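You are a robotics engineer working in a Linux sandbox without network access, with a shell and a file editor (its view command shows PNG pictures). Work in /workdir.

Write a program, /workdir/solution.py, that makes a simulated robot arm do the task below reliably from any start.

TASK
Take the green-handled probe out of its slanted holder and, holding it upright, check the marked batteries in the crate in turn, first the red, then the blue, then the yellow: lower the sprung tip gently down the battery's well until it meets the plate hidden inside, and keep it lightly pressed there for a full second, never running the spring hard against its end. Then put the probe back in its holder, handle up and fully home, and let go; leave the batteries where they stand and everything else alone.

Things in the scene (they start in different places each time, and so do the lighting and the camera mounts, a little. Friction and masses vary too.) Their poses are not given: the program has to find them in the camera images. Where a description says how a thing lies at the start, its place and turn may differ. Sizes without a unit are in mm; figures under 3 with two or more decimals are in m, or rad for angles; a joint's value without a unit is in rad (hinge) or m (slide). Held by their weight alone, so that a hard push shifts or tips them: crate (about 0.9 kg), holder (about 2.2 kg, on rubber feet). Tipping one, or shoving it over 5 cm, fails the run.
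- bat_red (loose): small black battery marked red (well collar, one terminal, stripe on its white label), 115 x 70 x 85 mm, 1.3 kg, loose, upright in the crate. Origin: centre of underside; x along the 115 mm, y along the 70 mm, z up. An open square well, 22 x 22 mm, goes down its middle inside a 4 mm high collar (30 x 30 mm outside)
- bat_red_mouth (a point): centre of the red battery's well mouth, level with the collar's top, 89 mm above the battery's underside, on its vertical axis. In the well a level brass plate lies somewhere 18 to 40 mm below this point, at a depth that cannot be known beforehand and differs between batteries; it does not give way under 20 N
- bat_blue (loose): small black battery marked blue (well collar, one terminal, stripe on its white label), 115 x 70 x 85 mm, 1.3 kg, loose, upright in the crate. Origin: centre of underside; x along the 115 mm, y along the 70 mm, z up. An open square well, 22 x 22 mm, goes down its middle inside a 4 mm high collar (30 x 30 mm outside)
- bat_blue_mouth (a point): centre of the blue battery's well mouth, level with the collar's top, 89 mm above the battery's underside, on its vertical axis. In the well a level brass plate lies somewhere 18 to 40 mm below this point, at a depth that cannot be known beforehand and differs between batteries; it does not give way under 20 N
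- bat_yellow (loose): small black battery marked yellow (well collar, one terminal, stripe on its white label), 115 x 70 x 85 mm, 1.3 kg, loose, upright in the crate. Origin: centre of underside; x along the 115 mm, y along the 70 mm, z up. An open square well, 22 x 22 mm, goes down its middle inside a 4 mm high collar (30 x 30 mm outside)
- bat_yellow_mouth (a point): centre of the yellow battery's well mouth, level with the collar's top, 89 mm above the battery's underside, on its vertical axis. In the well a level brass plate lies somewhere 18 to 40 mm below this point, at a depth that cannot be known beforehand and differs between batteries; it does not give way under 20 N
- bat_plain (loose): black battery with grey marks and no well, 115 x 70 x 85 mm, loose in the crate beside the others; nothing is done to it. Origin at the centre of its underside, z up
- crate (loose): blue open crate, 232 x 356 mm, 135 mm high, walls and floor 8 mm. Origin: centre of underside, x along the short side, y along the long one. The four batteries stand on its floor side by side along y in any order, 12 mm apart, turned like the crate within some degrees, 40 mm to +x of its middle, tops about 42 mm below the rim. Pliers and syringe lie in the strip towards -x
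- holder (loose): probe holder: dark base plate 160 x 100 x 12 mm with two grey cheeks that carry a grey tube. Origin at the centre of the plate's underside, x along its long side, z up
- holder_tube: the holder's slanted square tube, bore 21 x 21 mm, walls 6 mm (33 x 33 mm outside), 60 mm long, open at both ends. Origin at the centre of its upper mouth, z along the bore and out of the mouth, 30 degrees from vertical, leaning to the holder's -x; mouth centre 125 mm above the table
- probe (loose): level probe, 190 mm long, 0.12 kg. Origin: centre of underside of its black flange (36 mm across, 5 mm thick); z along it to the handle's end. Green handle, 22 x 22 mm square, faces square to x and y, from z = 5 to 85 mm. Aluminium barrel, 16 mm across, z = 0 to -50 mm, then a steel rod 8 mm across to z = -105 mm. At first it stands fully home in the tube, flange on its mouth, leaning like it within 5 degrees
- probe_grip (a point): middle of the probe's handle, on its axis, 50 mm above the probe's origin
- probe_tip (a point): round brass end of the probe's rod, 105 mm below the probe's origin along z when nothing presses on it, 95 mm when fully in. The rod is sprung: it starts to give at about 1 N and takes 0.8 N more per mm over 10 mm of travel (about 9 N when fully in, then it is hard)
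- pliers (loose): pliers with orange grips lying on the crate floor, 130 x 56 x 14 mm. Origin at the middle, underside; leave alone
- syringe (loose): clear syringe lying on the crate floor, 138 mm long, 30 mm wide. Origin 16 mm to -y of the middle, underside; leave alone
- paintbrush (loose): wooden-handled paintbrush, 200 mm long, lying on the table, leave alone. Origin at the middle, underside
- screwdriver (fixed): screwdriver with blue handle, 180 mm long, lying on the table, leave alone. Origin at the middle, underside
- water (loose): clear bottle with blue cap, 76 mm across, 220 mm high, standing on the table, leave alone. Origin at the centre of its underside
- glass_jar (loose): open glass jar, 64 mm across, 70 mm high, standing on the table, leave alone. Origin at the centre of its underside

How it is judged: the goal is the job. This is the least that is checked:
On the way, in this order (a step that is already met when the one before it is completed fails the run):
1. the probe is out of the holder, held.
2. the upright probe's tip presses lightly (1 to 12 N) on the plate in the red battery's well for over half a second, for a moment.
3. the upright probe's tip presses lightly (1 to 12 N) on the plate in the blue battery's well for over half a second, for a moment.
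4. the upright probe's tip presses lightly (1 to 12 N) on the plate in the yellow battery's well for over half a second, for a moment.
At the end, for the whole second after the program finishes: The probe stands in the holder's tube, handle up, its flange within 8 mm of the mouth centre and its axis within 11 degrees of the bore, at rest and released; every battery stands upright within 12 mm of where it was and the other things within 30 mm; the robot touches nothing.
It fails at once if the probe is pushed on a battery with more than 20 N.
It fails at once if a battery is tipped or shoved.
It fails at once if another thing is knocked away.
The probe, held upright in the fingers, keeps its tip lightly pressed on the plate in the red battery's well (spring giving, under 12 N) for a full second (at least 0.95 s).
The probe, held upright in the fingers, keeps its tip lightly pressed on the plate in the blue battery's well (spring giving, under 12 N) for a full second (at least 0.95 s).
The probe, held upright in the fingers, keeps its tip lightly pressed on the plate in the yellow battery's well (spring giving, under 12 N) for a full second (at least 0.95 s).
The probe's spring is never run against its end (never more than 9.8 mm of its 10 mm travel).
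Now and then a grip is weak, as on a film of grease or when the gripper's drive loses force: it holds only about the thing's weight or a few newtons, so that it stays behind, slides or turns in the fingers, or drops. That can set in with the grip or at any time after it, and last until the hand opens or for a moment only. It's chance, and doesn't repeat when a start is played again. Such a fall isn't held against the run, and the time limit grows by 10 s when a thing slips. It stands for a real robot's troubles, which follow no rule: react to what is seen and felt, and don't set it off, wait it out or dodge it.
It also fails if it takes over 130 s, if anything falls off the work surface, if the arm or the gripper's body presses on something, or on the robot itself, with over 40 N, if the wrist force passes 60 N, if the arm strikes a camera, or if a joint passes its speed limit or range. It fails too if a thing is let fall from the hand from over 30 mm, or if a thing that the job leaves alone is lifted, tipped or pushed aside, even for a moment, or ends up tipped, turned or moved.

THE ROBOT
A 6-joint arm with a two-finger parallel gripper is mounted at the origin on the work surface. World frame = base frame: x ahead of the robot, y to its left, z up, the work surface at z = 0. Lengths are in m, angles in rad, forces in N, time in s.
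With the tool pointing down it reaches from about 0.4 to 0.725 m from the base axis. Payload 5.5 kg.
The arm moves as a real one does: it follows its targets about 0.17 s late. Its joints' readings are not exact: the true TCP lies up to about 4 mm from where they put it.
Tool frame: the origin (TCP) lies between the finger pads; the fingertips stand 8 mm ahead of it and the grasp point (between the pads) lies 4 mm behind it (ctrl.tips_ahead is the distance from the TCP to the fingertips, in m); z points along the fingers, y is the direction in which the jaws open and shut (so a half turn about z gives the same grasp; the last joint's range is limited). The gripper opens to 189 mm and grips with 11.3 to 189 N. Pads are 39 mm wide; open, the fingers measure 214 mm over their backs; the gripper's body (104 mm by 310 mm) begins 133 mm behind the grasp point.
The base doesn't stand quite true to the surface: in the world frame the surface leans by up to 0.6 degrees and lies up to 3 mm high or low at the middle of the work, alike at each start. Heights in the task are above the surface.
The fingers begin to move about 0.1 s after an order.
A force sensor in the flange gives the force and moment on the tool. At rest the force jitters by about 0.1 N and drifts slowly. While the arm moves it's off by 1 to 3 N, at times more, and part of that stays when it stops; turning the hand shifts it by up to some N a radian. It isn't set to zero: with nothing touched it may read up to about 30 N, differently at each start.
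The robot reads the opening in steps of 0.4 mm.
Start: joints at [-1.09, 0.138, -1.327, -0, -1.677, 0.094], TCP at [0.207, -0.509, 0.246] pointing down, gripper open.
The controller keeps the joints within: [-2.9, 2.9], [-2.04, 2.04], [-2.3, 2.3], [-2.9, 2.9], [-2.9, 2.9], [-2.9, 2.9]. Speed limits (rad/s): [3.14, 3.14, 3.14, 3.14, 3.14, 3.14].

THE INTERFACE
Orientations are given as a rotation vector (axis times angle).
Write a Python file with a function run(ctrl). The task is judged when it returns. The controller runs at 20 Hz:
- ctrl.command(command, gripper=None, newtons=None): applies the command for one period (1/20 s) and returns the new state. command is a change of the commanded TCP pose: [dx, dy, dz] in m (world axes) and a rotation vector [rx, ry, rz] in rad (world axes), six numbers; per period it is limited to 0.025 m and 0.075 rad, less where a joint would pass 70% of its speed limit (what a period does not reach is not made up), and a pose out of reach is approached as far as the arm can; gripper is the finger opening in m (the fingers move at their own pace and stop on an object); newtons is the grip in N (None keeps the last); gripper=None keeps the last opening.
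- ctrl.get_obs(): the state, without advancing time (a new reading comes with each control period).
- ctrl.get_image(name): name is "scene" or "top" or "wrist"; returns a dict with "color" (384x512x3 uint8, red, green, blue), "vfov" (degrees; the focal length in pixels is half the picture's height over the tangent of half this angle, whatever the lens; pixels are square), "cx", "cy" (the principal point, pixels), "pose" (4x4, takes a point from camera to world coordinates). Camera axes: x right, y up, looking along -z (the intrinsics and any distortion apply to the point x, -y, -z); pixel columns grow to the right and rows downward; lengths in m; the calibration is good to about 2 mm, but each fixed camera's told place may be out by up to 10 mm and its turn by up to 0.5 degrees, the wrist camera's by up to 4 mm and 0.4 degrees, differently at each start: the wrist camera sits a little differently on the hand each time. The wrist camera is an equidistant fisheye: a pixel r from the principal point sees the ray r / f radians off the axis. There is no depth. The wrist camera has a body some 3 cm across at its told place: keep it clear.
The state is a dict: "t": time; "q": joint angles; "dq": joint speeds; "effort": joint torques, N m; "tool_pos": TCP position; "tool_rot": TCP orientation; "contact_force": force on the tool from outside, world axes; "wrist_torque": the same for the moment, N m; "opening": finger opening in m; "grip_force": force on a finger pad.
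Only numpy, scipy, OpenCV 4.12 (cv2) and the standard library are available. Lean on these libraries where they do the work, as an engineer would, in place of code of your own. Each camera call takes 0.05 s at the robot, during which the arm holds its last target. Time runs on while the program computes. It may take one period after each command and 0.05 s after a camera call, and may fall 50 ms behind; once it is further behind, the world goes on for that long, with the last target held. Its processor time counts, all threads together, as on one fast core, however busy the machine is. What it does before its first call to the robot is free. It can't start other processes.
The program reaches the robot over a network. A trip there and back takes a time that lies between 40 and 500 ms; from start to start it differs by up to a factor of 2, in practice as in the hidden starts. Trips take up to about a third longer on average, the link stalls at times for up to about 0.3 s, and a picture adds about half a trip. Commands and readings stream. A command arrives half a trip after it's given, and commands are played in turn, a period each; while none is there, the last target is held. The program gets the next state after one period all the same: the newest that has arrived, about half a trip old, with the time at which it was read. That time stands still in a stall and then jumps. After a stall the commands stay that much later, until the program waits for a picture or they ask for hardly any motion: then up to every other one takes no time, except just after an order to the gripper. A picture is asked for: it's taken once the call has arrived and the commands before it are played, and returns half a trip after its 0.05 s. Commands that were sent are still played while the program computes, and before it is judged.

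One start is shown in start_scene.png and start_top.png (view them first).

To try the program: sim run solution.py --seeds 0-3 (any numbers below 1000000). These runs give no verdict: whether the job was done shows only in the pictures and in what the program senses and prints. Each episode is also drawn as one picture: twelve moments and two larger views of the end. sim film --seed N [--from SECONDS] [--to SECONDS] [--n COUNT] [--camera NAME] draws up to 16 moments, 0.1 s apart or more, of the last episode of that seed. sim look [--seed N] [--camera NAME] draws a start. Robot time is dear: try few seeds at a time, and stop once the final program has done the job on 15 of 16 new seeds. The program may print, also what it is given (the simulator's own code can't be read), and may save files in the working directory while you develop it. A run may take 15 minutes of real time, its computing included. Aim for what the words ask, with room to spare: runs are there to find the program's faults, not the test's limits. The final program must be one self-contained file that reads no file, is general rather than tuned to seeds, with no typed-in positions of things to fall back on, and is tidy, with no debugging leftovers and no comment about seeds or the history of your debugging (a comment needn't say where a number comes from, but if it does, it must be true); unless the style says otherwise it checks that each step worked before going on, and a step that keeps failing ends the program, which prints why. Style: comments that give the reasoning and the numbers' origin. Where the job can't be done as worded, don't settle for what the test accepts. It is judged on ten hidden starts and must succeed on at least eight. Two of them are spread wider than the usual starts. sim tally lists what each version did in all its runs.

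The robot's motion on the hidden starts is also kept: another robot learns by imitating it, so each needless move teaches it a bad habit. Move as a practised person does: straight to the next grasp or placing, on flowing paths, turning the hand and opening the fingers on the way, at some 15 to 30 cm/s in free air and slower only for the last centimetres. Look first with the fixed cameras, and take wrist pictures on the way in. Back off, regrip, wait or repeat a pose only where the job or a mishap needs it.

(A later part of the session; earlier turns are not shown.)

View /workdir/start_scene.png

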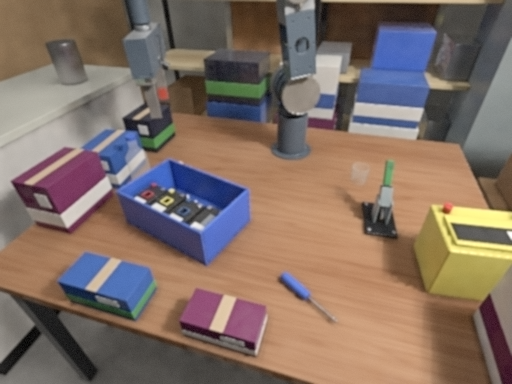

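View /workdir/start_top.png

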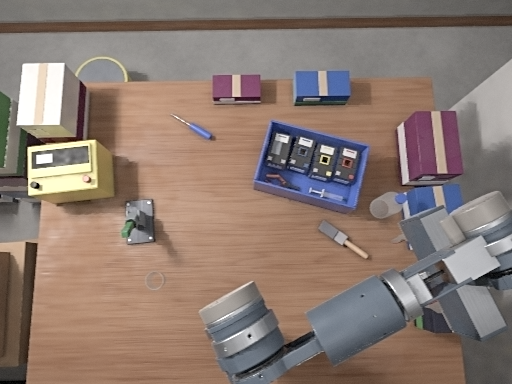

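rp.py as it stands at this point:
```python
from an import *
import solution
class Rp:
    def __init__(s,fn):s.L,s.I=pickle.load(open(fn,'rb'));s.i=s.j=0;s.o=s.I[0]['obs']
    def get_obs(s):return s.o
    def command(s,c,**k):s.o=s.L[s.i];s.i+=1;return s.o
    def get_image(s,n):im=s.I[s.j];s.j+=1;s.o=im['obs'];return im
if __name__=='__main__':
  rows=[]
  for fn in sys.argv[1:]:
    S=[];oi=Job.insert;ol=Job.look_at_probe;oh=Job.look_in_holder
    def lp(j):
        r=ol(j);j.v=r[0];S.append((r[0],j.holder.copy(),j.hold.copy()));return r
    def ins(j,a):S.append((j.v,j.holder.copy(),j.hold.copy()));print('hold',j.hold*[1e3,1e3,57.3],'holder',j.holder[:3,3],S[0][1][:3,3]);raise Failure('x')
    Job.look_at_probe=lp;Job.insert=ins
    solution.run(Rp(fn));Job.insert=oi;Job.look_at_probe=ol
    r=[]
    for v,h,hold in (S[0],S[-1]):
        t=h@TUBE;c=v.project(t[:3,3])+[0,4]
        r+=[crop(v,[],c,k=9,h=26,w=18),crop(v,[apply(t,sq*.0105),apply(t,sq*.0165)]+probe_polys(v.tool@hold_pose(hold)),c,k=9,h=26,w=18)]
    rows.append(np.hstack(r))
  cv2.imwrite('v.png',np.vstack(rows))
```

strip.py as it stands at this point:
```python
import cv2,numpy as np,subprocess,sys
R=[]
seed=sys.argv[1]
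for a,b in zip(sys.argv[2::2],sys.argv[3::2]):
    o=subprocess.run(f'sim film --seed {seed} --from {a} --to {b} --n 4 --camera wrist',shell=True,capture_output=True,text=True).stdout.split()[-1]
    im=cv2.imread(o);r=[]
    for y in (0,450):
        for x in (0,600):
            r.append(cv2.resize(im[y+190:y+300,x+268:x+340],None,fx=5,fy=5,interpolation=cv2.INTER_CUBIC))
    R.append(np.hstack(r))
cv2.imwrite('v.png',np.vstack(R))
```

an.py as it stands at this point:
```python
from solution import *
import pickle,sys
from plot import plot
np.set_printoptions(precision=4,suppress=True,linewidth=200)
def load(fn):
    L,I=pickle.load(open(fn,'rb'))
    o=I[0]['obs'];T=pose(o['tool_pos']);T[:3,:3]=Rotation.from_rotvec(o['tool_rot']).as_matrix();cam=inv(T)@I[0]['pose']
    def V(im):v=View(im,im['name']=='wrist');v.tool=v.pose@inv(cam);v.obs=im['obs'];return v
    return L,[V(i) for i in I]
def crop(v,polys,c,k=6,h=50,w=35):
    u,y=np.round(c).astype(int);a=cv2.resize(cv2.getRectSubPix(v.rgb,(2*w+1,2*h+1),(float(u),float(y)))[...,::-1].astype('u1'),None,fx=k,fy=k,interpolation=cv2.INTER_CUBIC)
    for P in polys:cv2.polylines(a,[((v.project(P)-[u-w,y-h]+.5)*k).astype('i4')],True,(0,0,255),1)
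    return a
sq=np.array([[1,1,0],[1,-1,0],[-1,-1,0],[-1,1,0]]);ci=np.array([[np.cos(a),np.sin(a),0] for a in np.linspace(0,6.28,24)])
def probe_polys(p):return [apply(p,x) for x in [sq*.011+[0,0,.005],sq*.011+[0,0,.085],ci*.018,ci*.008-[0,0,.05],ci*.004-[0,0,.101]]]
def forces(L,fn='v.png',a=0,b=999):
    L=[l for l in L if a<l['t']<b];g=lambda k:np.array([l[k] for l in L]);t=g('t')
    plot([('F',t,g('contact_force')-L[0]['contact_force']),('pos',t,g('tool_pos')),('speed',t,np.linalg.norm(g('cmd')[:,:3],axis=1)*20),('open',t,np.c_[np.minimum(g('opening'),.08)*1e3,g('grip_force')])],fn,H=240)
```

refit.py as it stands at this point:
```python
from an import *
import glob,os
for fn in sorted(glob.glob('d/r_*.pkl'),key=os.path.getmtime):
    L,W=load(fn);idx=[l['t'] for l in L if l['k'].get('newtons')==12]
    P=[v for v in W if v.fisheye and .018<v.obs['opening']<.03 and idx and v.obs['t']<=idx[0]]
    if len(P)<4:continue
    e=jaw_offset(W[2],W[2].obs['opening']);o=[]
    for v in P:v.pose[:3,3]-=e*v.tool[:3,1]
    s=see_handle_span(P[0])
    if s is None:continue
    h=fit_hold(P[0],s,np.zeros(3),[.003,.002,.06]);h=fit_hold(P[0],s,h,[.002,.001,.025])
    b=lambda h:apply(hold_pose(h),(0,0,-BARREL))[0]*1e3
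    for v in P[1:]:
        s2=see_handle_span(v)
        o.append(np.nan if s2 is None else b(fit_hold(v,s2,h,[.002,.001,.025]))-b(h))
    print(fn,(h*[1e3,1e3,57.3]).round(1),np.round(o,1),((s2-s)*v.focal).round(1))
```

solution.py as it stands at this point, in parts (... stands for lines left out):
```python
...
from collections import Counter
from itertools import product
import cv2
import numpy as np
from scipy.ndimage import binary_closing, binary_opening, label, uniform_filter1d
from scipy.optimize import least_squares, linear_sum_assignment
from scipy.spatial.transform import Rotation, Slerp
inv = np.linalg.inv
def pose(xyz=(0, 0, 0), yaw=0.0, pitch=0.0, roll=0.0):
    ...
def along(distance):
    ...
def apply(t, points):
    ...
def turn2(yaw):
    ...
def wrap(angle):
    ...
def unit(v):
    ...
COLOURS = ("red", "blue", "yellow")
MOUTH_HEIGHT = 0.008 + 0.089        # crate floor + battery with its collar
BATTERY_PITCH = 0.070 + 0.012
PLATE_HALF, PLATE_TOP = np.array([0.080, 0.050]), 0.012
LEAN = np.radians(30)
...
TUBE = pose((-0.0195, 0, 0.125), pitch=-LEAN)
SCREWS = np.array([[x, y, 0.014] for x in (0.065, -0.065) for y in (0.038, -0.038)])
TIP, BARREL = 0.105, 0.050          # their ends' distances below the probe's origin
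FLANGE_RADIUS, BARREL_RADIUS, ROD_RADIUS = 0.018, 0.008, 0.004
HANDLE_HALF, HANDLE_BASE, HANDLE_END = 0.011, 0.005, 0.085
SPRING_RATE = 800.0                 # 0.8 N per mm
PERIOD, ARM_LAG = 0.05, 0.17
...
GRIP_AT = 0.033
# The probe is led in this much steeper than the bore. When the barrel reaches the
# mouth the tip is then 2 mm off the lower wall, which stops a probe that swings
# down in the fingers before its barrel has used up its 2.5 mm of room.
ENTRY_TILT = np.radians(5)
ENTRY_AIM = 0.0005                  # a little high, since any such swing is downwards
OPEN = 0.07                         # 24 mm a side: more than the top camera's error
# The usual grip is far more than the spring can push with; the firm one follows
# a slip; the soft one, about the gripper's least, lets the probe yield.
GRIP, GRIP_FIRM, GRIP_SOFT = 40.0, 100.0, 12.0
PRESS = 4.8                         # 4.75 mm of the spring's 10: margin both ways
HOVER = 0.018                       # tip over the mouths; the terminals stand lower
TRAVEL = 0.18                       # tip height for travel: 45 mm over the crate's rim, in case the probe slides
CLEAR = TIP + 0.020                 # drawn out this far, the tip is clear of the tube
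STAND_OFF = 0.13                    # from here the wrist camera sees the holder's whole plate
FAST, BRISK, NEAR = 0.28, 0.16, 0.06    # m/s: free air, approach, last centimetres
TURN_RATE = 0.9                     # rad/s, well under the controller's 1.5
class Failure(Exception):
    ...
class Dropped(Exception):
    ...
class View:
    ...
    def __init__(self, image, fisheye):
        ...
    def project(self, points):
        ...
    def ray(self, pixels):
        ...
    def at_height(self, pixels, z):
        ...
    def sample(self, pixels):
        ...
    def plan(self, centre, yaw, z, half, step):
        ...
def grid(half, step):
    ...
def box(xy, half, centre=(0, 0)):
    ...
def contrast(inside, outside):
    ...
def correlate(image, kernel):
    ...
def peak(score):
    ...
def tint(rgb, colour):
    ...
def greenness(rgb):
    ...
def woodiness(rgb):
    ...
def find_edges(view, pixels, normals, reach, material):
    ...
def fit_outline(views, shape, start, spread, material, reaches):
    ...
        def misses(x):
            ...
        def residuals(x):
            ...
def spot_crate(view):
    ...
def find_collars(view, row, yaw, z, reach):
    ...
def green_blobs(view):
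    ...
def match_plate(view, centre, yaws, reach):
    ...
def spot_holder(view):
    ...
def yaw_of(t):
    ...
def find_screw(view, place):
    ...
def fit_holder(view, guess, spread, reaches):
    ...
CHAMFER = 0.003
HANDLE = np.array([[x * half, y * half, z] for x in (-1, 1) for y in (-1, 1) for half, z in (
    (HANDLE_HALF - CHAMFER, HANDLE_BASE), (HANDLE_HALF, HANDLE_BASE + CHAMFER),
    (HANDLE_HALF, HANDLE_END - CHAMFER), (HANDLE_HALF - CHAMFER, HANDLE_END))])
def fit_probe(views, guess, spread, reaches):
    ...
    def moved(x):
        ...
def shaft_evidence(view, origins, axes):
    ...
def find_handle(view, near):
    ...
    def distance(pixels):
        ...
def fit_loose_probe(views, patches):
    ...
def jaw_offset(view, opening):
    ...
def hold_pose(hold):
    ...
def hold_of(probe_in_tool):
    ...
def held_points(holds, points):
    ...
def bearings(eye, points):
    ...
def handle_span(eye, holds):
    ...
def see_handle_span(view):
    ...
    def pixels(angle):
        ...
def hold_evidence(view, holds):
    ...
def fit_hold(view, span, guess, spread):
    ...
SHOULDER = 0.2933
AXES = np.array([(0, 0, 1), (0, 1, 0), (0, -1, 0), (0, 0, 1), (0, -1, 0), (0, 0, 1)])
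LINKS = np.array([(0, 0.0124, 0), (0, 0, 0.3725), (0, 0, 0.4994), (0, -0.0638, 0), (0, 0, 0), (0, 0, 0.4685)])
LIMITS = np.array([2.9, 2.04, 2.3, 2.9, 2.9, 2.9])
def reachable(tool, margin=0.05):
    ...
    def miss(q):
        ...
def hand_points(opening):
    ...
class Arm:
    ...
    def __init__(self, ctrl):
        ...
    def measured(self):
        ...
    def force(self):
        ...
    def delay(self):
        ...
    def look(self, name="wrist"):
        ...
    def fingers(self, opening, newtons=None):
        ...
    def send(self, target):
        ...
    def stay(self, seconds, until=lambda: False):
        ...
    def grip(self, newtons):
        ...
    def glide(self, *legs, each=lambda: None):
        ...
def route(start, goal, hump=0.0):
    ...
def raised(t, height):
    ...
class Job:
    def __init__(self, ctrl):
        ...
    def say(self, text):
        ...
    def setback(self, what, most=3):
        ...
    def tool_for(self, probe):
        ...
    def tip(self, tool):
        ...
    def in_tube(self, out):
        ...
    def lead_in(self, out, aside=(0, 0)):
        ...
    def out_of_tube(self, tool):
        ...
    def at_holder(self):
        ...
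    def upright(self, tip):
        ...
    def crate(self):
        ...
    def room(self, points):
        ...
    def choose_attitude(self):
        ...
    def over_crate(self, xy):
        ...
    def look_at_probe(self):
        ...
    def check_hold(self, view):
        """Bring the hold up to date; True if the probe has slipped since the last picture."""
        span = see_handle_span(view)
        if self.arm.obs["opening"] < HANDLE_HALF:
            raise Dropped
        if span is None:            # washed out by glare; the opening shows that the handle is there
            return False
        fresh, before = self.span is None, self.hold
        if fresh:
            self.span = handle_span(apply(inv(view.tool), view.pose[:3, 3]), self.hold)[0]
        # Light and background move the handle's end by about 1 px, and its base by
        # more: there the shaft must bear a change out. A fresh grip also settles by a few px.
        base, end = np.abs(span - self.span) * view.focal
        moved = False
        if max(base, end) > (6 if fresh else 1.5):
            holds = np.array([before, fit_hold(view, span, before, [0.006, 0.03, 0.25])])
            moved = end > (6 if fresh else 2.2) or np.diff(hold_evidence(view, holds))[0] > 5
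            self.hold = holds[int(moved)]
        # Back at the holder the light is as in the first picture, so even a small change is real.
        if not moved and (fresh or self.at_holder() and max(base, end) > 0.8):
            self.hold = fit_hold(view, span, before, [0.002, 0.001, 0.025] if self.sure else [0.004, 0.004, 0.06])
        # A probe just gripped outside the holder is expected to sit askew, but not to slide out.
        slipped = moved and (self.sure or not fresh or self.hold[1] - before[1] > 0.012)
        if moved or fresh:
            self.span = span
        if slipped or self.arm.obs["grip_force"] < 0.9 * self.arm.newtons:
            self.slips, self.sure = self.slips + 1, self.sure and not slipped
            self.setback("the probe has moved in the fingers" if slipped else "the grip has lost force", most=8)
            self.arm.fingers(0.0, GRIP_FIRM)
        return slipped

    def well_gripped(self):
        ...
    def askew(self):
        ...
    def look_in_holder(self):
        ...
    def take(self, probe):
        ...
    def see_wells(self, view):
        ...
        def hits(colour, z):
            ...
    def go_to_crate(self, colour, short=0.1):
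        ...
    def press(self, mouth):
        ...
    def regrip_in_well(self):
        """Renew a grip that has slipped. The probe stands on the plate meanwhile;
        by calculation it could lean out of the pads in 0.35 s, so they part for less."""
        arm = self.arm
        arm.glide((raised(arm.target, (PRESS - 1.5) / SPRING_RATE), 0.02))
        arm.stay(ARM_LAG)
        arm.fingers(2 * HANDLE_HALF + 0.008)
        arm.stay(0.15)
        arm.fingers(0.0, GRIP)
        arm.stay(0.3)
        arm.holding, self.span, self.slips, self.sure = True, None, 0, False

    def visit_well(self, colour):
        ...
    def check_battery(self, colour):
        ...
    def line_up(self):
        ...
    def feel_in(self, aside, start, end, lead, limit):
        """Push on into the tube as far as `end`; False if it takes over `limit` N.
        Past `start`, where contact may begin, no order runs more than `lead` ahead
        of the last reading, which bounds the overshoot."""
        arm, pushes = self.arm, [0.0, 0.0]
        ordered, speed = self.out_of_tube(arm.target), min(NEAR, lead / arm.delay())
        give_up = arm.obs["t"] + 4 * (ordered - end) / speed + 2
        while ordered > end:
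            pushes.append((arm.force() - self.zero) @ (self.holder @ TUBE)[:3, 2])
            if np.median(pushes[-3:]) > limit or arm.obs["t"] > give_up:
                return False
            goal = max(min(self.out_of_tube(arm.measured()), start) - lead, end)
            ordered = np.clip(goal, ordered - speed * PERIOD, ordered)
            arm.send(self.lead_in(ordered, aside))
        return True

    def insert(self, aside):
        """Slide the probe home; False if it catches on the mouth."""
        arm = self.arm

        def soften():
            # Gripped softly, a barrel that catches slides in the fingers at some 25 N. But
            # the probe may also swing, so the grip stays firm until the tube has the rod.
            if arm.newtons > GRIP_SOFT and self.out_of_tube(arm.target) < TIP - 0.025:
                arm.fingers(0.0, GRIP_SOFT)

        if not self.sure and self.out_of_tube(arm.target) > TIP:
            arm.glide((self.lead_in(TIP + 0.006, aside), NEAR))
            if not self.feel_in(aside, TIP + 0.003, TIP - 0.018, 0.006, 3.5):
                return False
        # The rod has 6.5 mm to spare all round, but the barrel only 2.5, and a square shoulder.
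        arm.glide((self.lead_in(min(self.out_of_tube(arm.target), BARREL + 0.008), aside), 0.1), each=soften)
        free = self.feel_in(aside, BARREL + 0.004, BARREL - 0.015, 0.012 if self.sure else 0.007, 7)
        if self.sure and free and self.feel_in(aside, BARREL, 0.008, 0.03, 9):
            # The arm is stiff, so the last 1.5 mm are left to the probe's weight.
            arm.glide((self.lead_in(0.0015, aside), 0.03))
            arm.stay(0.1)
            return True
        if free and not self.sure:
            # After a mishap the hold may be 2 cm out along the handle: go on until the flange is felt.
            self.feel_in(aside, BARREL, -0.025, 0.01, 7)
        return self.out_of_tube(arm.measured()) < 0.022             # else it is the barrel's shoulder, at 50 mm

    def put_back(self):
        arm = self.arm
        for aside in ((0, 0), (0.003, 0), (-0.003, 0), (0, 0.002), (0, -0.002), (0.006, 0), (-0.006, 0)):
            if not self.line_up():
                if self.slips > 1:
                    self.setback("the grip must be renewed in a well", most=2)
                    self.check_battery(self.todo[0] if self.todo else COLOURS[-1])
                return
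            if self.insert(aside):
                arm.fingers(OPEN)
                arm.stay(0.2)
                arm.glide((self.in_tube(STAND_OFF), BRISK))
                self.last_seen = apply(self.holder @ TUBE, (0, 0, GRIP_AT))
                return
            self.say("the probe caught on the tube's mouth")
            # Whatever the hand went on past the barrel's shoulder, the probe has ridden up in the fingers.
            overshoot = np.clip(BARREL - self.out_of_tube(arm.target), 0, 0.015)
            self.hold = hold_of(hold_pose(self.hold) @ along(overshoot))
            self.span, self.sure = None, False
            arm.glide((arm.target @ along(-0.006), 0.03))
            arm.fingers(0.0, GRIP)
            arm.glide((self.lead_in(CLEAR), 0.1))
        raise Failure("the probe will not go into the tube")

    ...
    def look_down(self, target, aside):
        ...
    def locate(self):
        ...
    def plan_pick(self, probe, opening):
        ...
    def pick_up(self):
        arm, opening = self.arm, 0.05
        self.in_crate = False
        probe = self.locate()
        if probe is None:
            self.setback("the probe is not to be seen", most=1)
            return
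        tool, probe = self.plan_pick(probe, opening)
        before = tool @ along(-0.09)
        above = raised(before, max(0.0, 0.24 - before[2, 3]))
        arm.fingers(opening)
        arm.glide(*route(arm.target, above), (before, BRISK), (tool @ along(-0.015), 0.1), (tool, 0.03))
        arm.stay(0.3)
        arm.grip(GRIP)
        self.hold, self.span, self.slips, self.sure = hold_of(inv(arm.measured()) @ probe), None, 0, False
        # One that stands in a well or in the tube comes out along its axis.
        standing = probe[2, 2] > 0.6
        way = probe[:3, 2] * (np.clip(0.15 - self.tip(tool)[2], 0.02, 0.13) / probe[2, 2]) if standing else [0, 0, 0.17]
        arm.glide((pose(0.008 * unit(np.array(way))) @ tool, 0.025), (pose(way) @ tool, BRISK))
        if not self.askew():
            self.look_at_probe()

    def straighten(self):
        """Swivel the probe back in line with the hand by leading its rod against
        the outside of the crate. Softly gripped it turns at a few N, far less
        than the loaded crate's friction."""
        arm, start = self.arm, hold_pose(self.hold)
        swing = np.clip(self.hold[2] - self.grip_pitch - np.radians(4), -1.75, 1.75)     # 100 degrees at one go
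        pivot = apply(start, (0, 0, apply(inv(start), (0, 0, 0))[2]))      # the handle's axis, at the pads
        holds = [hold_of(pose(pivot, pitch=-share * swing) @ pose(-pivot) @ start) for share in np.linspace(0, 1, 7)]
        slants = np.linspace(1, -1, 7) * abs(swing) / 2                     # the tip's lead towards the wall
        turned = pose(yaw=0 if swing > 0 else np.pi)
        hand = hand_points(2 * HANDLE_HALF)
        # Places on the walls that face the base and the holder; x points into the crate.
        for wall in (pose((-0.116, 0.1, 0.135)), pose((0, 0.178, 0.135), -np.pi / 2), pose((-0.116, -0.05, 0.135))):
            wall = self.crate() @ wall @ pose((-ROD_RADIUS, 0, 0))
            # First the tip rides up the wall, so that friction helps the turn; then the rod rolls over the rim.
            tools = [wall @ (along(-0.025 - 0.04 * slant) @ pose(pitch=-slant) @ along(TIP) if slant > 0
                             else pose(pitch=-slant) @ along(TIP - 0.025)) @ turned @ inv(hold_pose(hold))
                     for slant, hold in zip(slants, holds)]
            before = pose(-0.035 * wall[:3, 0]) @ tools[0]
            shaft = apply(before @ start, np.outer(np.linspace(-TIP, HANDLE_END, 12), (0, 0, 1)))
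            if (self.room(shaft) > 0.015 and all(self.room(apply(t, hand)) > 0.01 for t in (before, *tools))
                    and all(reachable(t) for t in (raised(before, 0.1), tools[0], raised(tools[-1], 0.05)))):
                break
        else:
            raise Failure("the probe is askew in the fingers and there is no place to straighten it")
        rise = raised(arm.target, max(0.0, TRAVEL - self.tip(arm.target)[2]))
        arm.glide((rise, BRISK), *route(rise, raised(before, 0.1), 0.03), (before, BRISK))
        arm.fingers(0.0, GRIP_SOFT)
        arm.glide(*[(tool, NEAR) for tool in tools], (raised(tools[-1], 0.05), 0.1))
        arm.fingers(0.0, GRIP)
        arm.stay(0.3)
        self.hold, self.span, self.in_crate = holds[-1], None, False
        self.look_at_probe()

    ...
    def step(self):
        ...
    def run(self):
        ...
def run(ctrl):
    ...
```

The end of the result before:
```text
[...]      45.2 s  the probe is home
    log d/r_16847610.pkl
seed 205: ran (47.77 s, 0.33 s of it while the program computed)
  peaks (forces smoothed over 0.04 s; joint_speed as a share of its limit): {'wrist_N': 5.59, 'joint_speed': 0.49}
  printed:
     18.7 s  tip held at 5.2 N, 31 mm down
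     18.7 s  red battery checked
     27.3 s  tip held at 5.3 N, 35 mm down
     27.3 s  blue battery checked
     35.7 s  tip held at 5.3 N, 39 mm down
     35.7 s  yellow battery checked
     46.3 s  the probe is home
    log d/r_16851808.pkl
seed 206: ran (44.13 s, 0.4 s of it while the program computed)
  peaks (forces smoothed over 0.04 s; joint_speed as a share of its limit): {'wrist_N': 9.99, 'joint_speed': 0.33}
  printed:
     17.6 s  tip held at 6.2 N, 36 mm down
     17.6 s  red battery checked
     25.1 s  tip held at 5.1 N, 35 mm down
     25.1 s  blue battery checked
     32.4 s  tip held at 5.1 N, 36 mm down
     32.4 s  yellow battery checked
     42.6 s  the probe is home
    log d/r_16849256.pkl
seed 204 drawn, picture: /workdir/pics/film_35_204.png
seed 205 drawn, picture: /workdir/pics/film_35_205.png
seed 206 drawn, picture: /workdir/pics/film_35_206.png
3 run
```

```bash
cd /workdir && cat > ins2.py <<'E'
from rp import *
P=[]
for fn in sys.argv[1:]:
    S=[];oi=Job.insert
    def ins(j,a):S.append(j);raise Failure('x')
    Job.insert=ins;R=Rp(fn);solution.run(R);Job.insert=oi
    j=S[0];L=R.L[R.i:R.i+125];T=j.holder@TUBE
    def M(l):T=pose(l['tool_pos']);T[:3,:3]=Rotation.from_rotvec(l['tool_rot']).as_matrix();return T
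    out=np.array([j.out_of_tube(M(l)) for l in L])*1e3;F=np.array([(l['contact_force']-j.zero)@T[:3,:3] for l in L]);t=np.array([l['t'] for l in L])
    print('hold',j.hold*[1e3,1e3,57.3],'z',j.holder[2,3],'peak',F[np.argmax(np.linalg.norm(F,axis=1))],'at',out[np.argmax(np.linalg.norm(F,axis=1))],'min out',out.min())
    P.append((fn+' Fx Fy Fz out/10 grip/10',t,np.c_[F,out/10,[l['grip_force']/10 for l in L]]))
plot(P,H=260)
E
python3 ins2.py $(grep -o 'd/r_.*pkl' o204) | grep hold\ 
```

View /workdir/v.png

```text
hold [ 0.3307  0.4123 -0.9383] z -0.0016228741860779329 peak [ 4.5637 -4.9425 23.9926] at 3.3446086417788097 min out 1.8831248722013667
hold [-0.1155  0.4201 -0.037 ] z 0.002217564087608523 peak [-1.0092 -0.9969 -2.7582] at 7.3118673719114735 min out 2.4914934115448375
hold [-1.9105  0.4555  0.329 ] z 0.0005219512429922979 peak [-0.2348  0.2396 -2.349 ] at 13.683570323167944 min out 1.968390165053402
```

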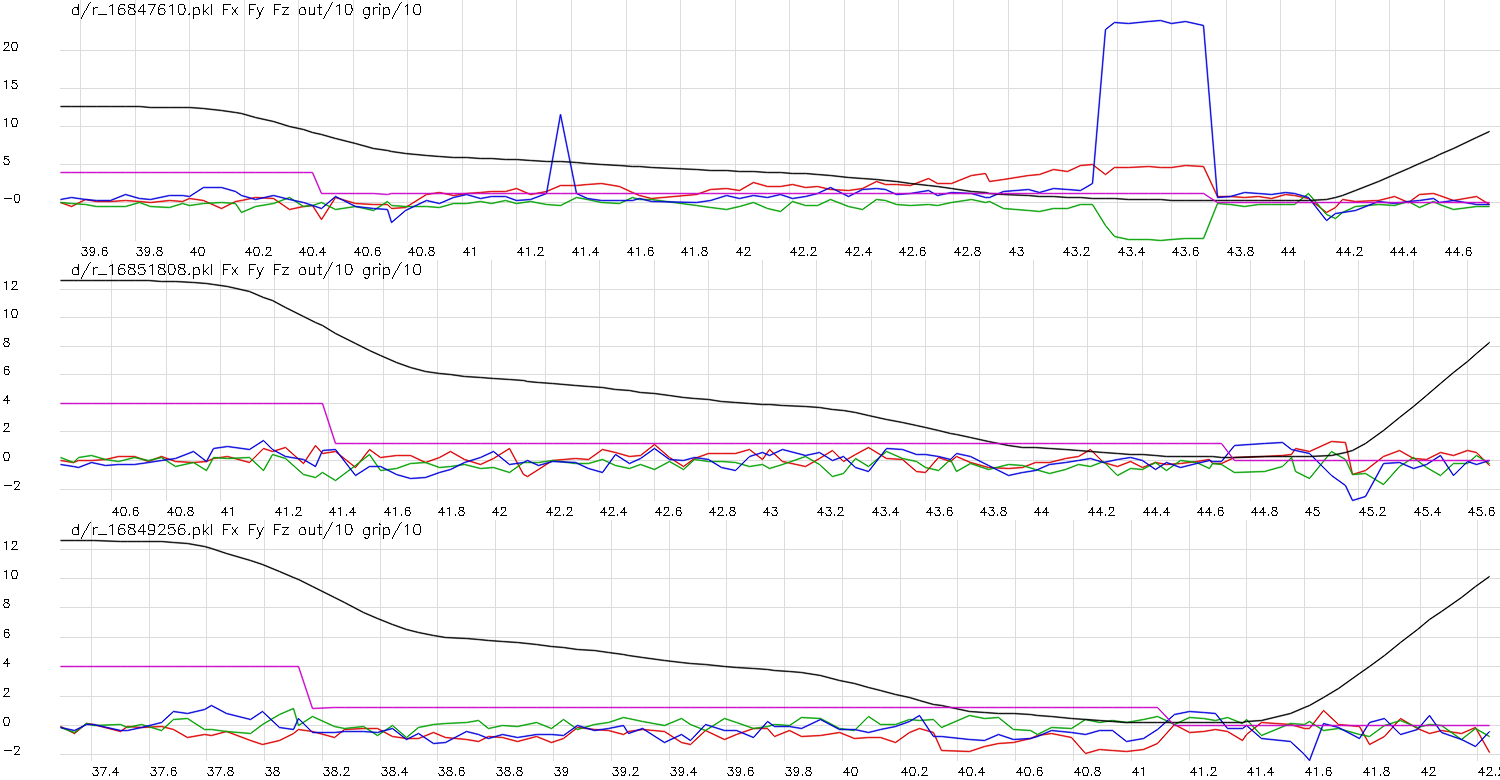

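```bash
cd /workdir && python3 strip.py 204 39.9 40.5 40.6 41.5
```

View /workdir/v.png

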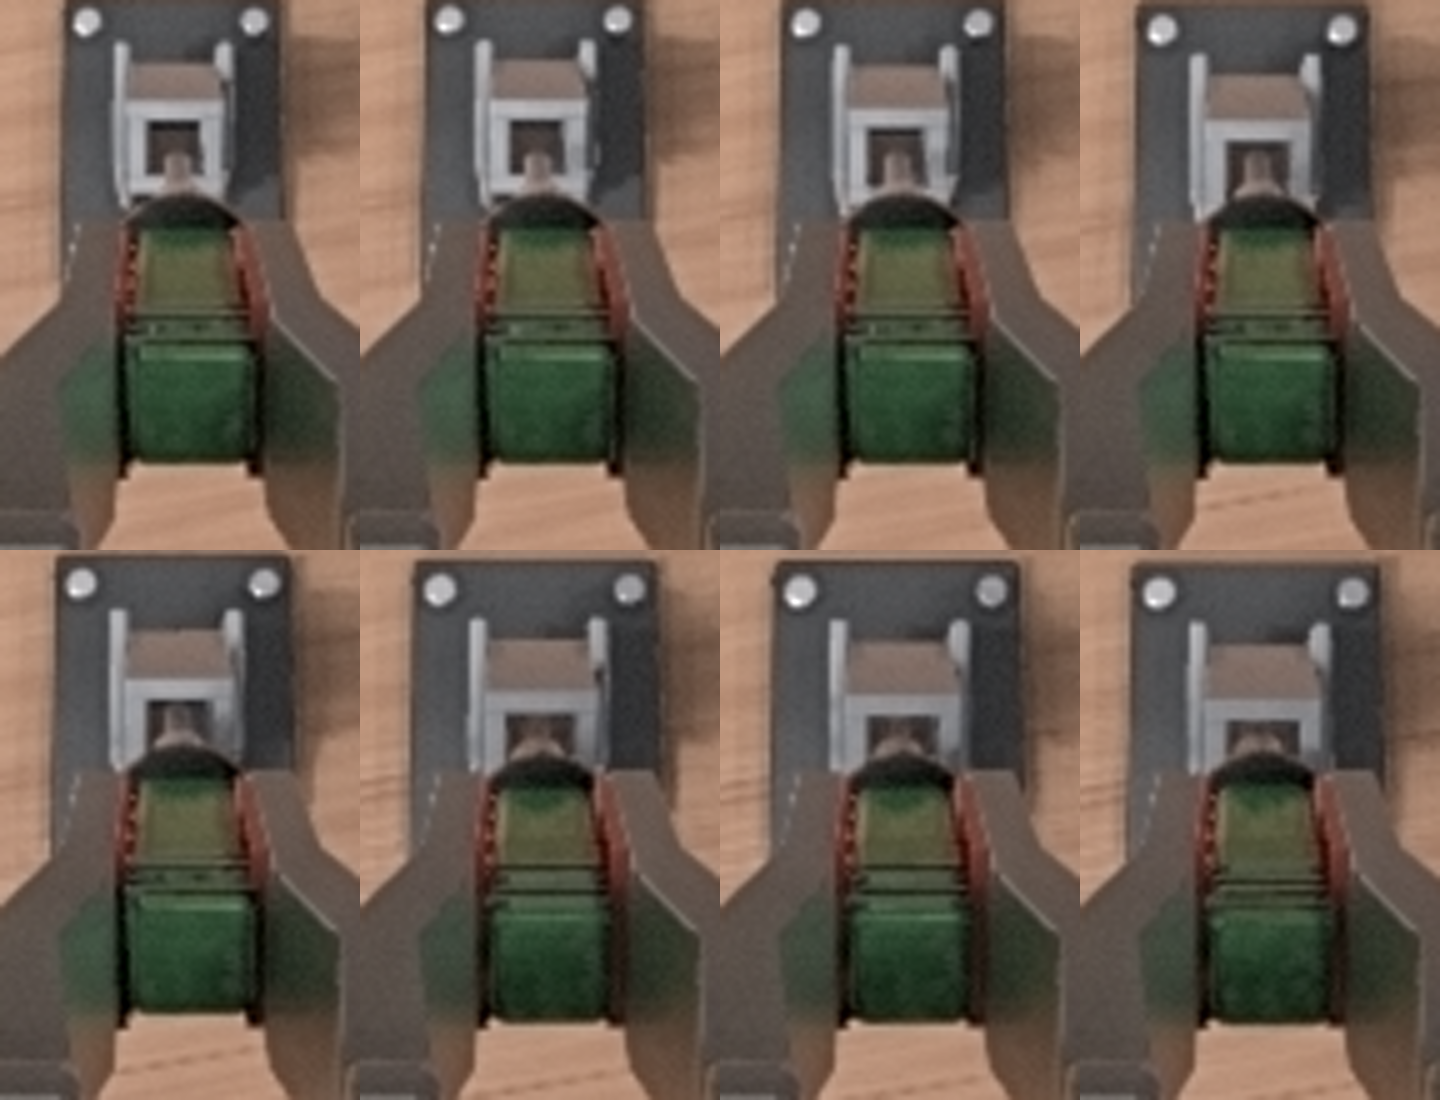

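```bash
cd /workdir && cat > blip.py <<'E'
from an import *
import glob,os
for fn in sorted(glob.glob('d/r_*.pkl'),key=os.path.getmtime):
    L,I=pickle.load(open(fn,'rb'))
    for i0 in [i for i,l in enumerate(L) if l['k'].get('newtons')==12][:2]:
        k=i0+np.argmax([l['grip_force']<20 for l in L[i0:i0+30]])
        print(fn[4:12],'%.0f'%L[i0]['t'],' '.join('%4.1f'%l['grip_force'] for l in L[k-1:k+22]),set(round(l['opening']*1e3,1) for l in L[k-2:k+22]))
E
python3 blip.py; python3 - <<'E'
import sys;sys.path.insert(0,'/workdir')
from an import *
L,I=pickle.load(open('/workdir/d/r_16847610.pkl','rb'))
for l in L:
    if 40.3<l['t']<41.0:print(round(l['t'],2),round(l['grip_force'],2),l['opening'],l['contact_force'].round(1),l['dq'].round(2))
E
```

```text
14181541 44 40.0 11.4 12.0 12.0 12.0 12.0 12.0 12.0 12.0 12.0 12.0 12.0 12.0 12.0 12.0 12.0 12.0 12.0 12.0 12.0 12.0 12.0 12.0 {21.8}
14189348 47 40.0 12.0 12.0 12.0 12.0 12.1 12.0 12.0 12.0 12.0 12.0 12.0 12.0 12.0 12.0 12.0 12.0 12.0 12.0 12.0 12.0 12.0 12.0 {21.8}
14644618 36 39.9 12.0 12.0 12.0 12.0 12.0 12.0 12.0 12.0 12.0 12.0 12.0 12.0 12.0 12.0 12.0 12.0 12.0 12.0 12.0 12.0 12.0 12.0 {21.8}
14648720 39 40.0 12.0 12.0 12.0 12.0 12.0 12.0 12.0 12.0 12.0 12.0 12.0 12.0 12.0 12.0 12.0 12.0 12.0 12.0 12.0 12.0 12.0 12.0 {21.8}
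14674857 50 39.9 12.1 11.9 11.9 11.9 11.9 11.9 11.9 11.9 11.9 11.9 11.9 11.9 11.9 11.9 11.9 11.9 11.9 11.9 11.9 11.9 11.9 11.9 {21.8}
14937545 54 39.9 12.0 12.0 12.0 12.0 12.0 12.0 12.0 12.0 12.0 12.0 12.0 12.0 12.0 12.0 12.0 12.0 12.0 12.0 12.0 12.0 12.0 12.0 {21.8}
15035357 34 39.9 11.9 12.0 12.0 12.0 12.0 12.0 12.0 12.0 12.0 12.0 12.0 12.0 12.0 12.0 12.0 12.0 12.0 12.0 12.0 12.0 12.0 12.0 {21.8}
15035357 48 40.0 12.0 12.0 12.0 12.0 12.0 12.0 12.0 12.0 12.0 12.0 12.0 12.0 12.0 12.0 12.0 12.0 12.0 12.0 12.0 12.0 12.0 12.0 {21.8}
15115923 16 100.0 12.0 12.0 12.0 12.0 12.0 12.0 12.0 12.0 12.0 12.0 12.0 12.0 12.0 12.0 12.0 12.0 12.0 12.0 12.0 12.0 12.0 12.0 {21.8, 21.5}
15115923 53 40.0 12.1 12.1 12.1 12.0 12.0 12.0 12.0 12.0 12.0 12.0 12.0 12.0 12.0 12.0 12.0 12.0 12.0 12.0 12.0 12.0 12.0 12.0 {21.8}
15336519 58 40.0 12.0 12.0 12.0 12.0 12.0 12.0 12.0 12.0 12.0 12.0 12.0 12.0 12.0 12.0 12.0 12.0 12.0 12.0 12.0 12.0 12.0 12.0 {21.8}
15336519 66 100.0 12.1 12.0 12.0 12.0 12.0 12.0 12.0 12.0 12.0 12.0 12.0 12.0 12.0 12.0 12.0 12.0 12.0 12.0 12.0 12.0 12.0 12.0 {21.8, 21.5}
15605727 24 39.9 10.8 11.9 11.9 11.9 11.9 11.9 12.0 12.0 12.0 12.0 12.0 12.0 12.0 12.0 12.0 12.0 12.0 12.0 12.0 12.0 12.0 12.0 {21.8, 22.2}
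15605727 63 40.0 12.0 12.0 12.0 12.0 12.0 12.0 12.0 12.0 12.0 12.0 12.0 12.0 12.0 12.0 12.0 12.0 12.0 12.0 12.0 12.0 12.0 12.0 {21.8}
15699015 36 40.0 11.1 12.0 12.0 12.0 12.0 12.0 12.0 12.0 12.0 12.0 12.0 12.0 12.0 12.0 12.0 12.0 12.0 12.0 12.0 12.0 12.0 12.0 {21.8}
15700951 41 40.0 11.3 12.0 12.0 12.0 12.0 12.0 12.0 12.0 12.0 12.0 12.0 12.0 12.0 12.0 12.0 12.0 12.0 12.0 12.0 12.0 12.0 12.0 {21.8}
15704037 43 40.0 12.0 12.0 12.0 12.0 12.0 12.0 12.0 12.0 12.0 12.0 12.0 12.0 12.0 12.0 12.0 12.0 12.0 12.0 12.0 12.0 12.0 12.0 {21.8}
15713328 38 40.0 11.4 12.0 12.0 11.1 11.9 12.0 12.0 12.0 12.0 12.0 12.0 12.0 12.0 12.0 12.0 12.0 12.0 12.0 12.0 12.0 12.0 12.0 {21.8}
15713328 43 100.0 10.4 12.0 12.0 12.0 12.0 12.0 12.0 12.0 12.0 12.0 12.0 12.0 12.0 12.0 12.0 12.0 12.0 12.0 12.0 12.0 12.0 12.0 {21.8, 21.5}
15757038 42 100.0 12.0 12.0 12.0 12.0 12.0 12.0 12.0 12.0 12.0 12.0 12.0 12.0 12.0 12.0 12.0 12.0 12.0 12.0 12.0 12.0 12.0 12.0 {21.8, 21.5}
15769623 40 39.9 12.1 11.9 11.9 11.9 13.5 10.3 12.0 12.0 12.0 12.0 12.0 12.0 12.0 12.0 12.0 12.0 12.0 12.0 12.0 12.0 12.0 12.0 {21.8, 22.2}
15769623 45 100.0 12.0 12.0 12.0 12.0 12.0 12.0 12.0 12.0 12.0 12.0 12.0 12.0 12.0 12.0 12.0 12.0 12.0 12.0 12.0 12.0 12.0 12.0 {21.8, 21.5}
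15951469 44 40.0 12.0 12.0 12.0 12.0 12.0 12.0 12.0 12.0 12.0 12.0 12.0 12.0 12.0 12.0 12.0 12.0 12.0 12.0 12.0 12.0 12.0 12.0 {21.8}
16042538 69 40.0 11.2 12.0 12.0 12.0 12.0 12.0 12.0 12.0 12.0 12.0 12.0 12.0 12.0 12.0 12.0 12.0 12.0 12.0 12.0 12.0 12.0 12.0 {21.8}
16105046 56 40.0 12.1 12.0 12.0 12.0 12.0 12.0 12.0 12.0 12.0 12.0 12.0 12.0 12.0 12.0 12.0 12.0 12.0 12.0 12.0 12.0 12.0 12.0 {21.8}
16455437 43 39.9 12.0 12.0 12.0 12.0 12.0 12.0 12.0 12.0 12.0 12.0 12.0 12.0 12.0 12.0 12.0 12.0 12.0 12.0 12.0 12.0 12.0 12.0 {21.8}
16516913 39 40.0 12.0 12.0 12.0 12.0 12.0 12.0 12.0 12.0 12.0 12.0 12.0 12.0 12.0 12.0 12.0 12.0 12.0 12.0 12.0 12.0 12.0 12.0 {21.8}
16847610 40 40.0 11.8 12.0 12.0 11.2 10.6 12.0 12.0 12.0 12.0 12.0 12.0 12.0 12.0 12.0 12.0 12.0 12.0 12.0 12.0 12.0 12.0 12.0 {21.8}
16849256 38 40.0 11.8 12.0 12.0 12.0 12.0 12.0 12.0 12.0 12.0 12.0 12.0 12.0 12.0 12.0 12.0 12.0 12.0 12.0 12.0 12.0 12.0 12.0 {21.8}
16851808 41 40.0 12.1 12.0 12.0 12.0 12.0 12.0 12.0 12.0 12.0 12.0 12.0 12.0 12.0 12.0 12.0 12.0 12.0 12.0 12.0 12.0 12.0 12.0 {21.8}
40.31 39.98 0.021824 [ 3.8  0.9 -7.8] [-0.11 -0.   -0.17  0.    0.19 -0.02]
40.37 39.98 0.021824 [ 3.   1.8 -9. ] [-0.11 -0.01 -0.18 -0.    0.2  -0.02]
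40.42 39.98 0.021824 [ 3.2  0.6 -9.2] [-0.12 -0.01 -0.18 -0.    0.21 -0.02]
40.45 39.98 0.021824 [ 3.6  0.6 -9.5] [-0.12 -0.01 -0.18 -0.    0.21 -0.02]
40.48 11.84 0.021824 [  2.3   1.3 -10.7] [-0.11 -0.01 -0.18 -0.02  0.21 -0.02]
40.53 11.99 0.021824 [ 3.8  0.1 -7.9] [-0.11 -0.   -0.18 -0.01  0.21 -0.02]
40.61 11.99 0.021824 [ 3.9  0.5 -9.4] [-0.1  -0.   -0.16 -0.    0.2  -0.02]
40.67 11.24 0.021824 [ 3.8 -0.  -9.6] [-0.09 -0.   -0.14 -0.01  0.18 -0.01]
40.73 10.57 0.021824 [ 4.1  1.1 -9.8] [-0.08  0.   -0.12 -0.01  0.15 -0.01]
40.74 12.01 0.021824 [  4.4   0.5 -11.6] [-0.07  0.   -0.11 -0.    0.14 -0.01]
40.79 12.0 0.021824 [  3.7   0.6 -10.2] [-0.05  0.   -0.08 -0.01  0.1  -0.01]
40.87 12.0 0.021824 [ 4.5  0.4 -8.2] [-0.03 -0.   -0.05 -0.    0.06 -0.01]
40.92 12.0 0.021824 [ 5.   0.2 -8.3] [-0.02 -0.   -0.03 -0.    0.04 -0.  ]
40.97 12.0 0.021824 [ 4.3  0.8 -7.8] [-0.02 -0.   -0.02 -0.    0.03 -0.  ]
```

```bash
cd /workdir && cat > blip2.py <<'E'
from an import *
import glob,os
for fn in sorted(glob.glob('d/r_*.pkl'),key=os.path.getmtime):
    L,I=pickle.load(open(fn,'rb'));N=0;t0=None;run=[];out=[];st=False
    for l in L:
        if l['k'].get('gripper') is not None:
            N=(l['k'].get('newtons') or N);shut=l['k']['gripper']==0;st=False;run=[]
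        if not N or not shut:continue
        if not st and abs(l['grip_force']/N-1)<.03:st=True;t0=l['t']
        if st:
            if abs(l['grip_force']/N-1)>.04:run.append((l['t'],l['grip_force']))
            elif run:
                g=[r[1] for r in run];out.append(f"[N{N:.0f} +{run[0][0]-t0:.1f}s for {len(run)}: {min(g):.1f}-{max(g):.1f}]");run=[]
    print(fn[4:12],*out)
E
python3 blip2.py
```

```text
14181541
14189348
14644618
14648720
14674857
14750958
14803604 [N40 +1.4s for 2: 9.9-17.1]
14937545
15035357 [N40 +0.2s for 19: 9.3-12.6]
15115923
15336519 [N40 +2.9s for 2: 9.4-11.9] [N40 +0.7s for 5: 6.2-10.4]
15371230
15605727
15699015
15700951
15704037
15713328 [N12 +0.1s for 1: 11.1-11.1]
15757038 [N40 +3.7s for 1: 7.9-7.9]
15769623 [N12 +0.2s for 2: 10.3-13.5]
15951469
16042538
16105046
16455437
16516913
16847610 [N12 +0.2s for 2: 10.6-11.2]
16849256
16851808
```

```bash
cd /workdir && python3 - <<'E'
s=open('solution.py').read()
def rep(a,b,n=1):
    global s
    assert s.count(a)==n,(a,s.count(a))
    s=s.replace(a,b)
rep('''# The usual grip is far more than the spring can push with; the firm one follows
# a slip; the soft one, about the gripper's least, lets the probe yield.
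GRIP, GRIP_FIRM, GRIP_SOFT = 40.0, 100.0, 12.0
''','''# The pads' friction measures about 1, so the usual grip holds some 30 N: ample for
# the spring, yet a probe that catches slides well before the wrist's 60 N limit.
GRIP = 15.0
GRIP_PICK, GRIP_FIRM = 40.0, 100.0  # for an awkward hold after a fall; after a slip
''')
rep('''            # Gripped softly, a barrel that catches slides in the fingers at some 25 N. But
            # the probe may also swing, so the grip stays firm until the tube has the rod.
            if arm.newtons > GRIP_SOFT and self.out_of_tube(arm.target) < TIP - 0.025:
                arm.fingers(0.0, GRIP_SOFT)
''','''            # A grip tightened after a mishap must yield again if the barrel catches,
            # but is kept until the tube has the rod and the probe cannot swing away.
            if arm.newtons > GRIP and self.out_of_tube(arm.target) < TIP - 0.025:
                arm.fingers(0.0, GRIP)
''')
rep('''            arm.glide((arm.target @ along(-0.006), 0.03))
            arm.fingers(0.0, GRIP)
            arm.glide((self.lead_in(CLEAR), 0.1))
''','''            arm.glide((arm.target @ along(-0.006), 0.03), (self.lead_in(CLEAR), 0.1))
''')
rep('''        arm.stay(0.3)
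        arm.grip(GRIP)
''','''        arm.stay(0.3)
        arm.grip(GRIP_PICK)
''')
rep('''        arm.fingers(0.0, GRIP_SOFT)
        arm.glide(*[(tool, NEAR) for tool in tools], (raised(tools[-1], 0.05), 0.1))
        arm.fingers(0.0, GRIP)
        arm.stay(0.3)
''','''        arm.fingers(0.0, GRIP)
        arm.glide(*[(tool, NEAR) for tool in tools], (raised(tools[-1], 0.05), 0.1))
''')
rep("Softly gripped it turns","Lightly gripped it turns")
rep("max(base, end) > 0.8)","max(base, end) > 0.4)")
rep('''        of the last reading, which bounds the overshoot."""''','''        of the last reading, less what the spring has given, which bounds the overshoot."""''')
rep('''            goal = max(min(self.out_of_tube(arm.measured()), start) - lead, end)
''','''            given = max(pushes[-1], 0) / SPRING_RATE
            goal = max(min(self.out_of_tube(arm.measured()), start) + given - lead, end)
''')
rep('''last 1.5 mm are left''','''last 2 mm are left''')
rep("self.lead_in(0.0015, aside)","self.lead_in(0.002, aside)")
open('solution.py','w').write(s)
E
grep -n "GRIP_SOFT" solution.py; sim run dev.py --seeds 207-209 | tee o207;  python3 ins2.py $(grep -o 'd/r_.*pkl' o207) | grep hold\ ; python3 refit.py | tail -3;python3 blip2.py | tail -3
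```

View /workdir/v.png

```text
seed 207: ran (47.04 s, 0.37 s of it while the program computed)
  peaks (forces smoothed over 0.04 s; joint_speed as a share of its limit): {'wrist_N': 5.62, 'joint_speed': 0.62}
  printed:
     19.4 s  tip held at 4.8 N, 37 mm down
     19.4 s  red battery checked
     26.6 s  tip held at 4.2 N, 25 mm down
     26.6 s  blue battery checked
     35.1 s  tip held at 4.9 N, 34 mm down
     35.1 s  yellow battery checked
     45.5 s  the probe is home
    log d/r_17083110.pkl
seed 208: ran (59.12 s, 0.46 s of it while the program computed)
  peaks (forces smoothed over 0.04 s; joint_speed as a share of its limit): {'wrist_N': 31.39, 'joint_speed': 0.4}
  printed:
     12.4 s  the probe has moved in the fingers
     20.7 s  tip held at 5.4 N, 39 mm down
     20.7 s  red battery checked
     30.7 s  tip held at 5.2 N, 34 mm down
     30.7 s  blue battery checked
     39.9 s  tip held at 5.1 N, 34 mm down
     39.9 s  yellow battery checked
     57.6 s  the probe is home
    log d/r_17105934.pkl
seed 209: ran (50.81 s, 0.38 s of it while the program computed)
  peaks (forces smoothed over 0.04 s; joint_speed as a share of its limit): {'wrist_N': 5.84, 'joint_speed': 0.38}
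  printed:
     21.5 s  tip held at 5.2 N, 38 mm down
     21.5 s  red battery checked
     29.8 s  tip held at 4.5 N, 31 mm down
     29.8 s  blue battery checked
     37.9 s  tip held at 4.9 N, 31 mm down
     37.9 s  yellow battery checked
     49.3 s  the probe is home
    log d/r_17089459.pkl
seed 207 drawn, picture: /workdir/pics/film_38_207.png
seed 208 drawn, picture: /workdir/pics/film_38_208.png
seed 209 drawn, picture: /workdir/pics/film_38_209.png
3 run
hold [ 0.0793  0.4163 -0.6804] z 0.0020206291454019335 peak [-0.2462 -0.5371 -2.3797] at 5.709495277695181 min out 2.809528742555245
hold [-10.1773   7.      -1.1706] z 0.00548155458103429 peak [1.1121 0.2538 1.2101] at 81.58458688986389 min out 33.066442809573935
hold [-0.444   0.4624  0.2037] z 0.0018636308274320706 peak [-1.3288 -1.5959 -1.5303] at 10.807681628314066 min out 2.783621099551867
d/r_16847610.pkl [-0.4  2.  -0.9] [ 0.4  0.4  0.4 -0.2 -0.2 -0.2  0.4  0.4] [-0.1 -0.2]
d/r_16849256.pkl [-1.7  0.   0.2] [-0.7  0.1 -0.   0.1 -0.1  0.1 -0.1  0.3] [0. 0.]
d/r_16851808.pkl [-0.3  1.   0.2] [-0.9 -0.4 -0.4 -0.7 -1.   0.5  0.1 -1.5] [ 0.2 -0.1]
17083110
17089459
17105934 [N15 +2.4s for 1: 10.1-10.1]
```

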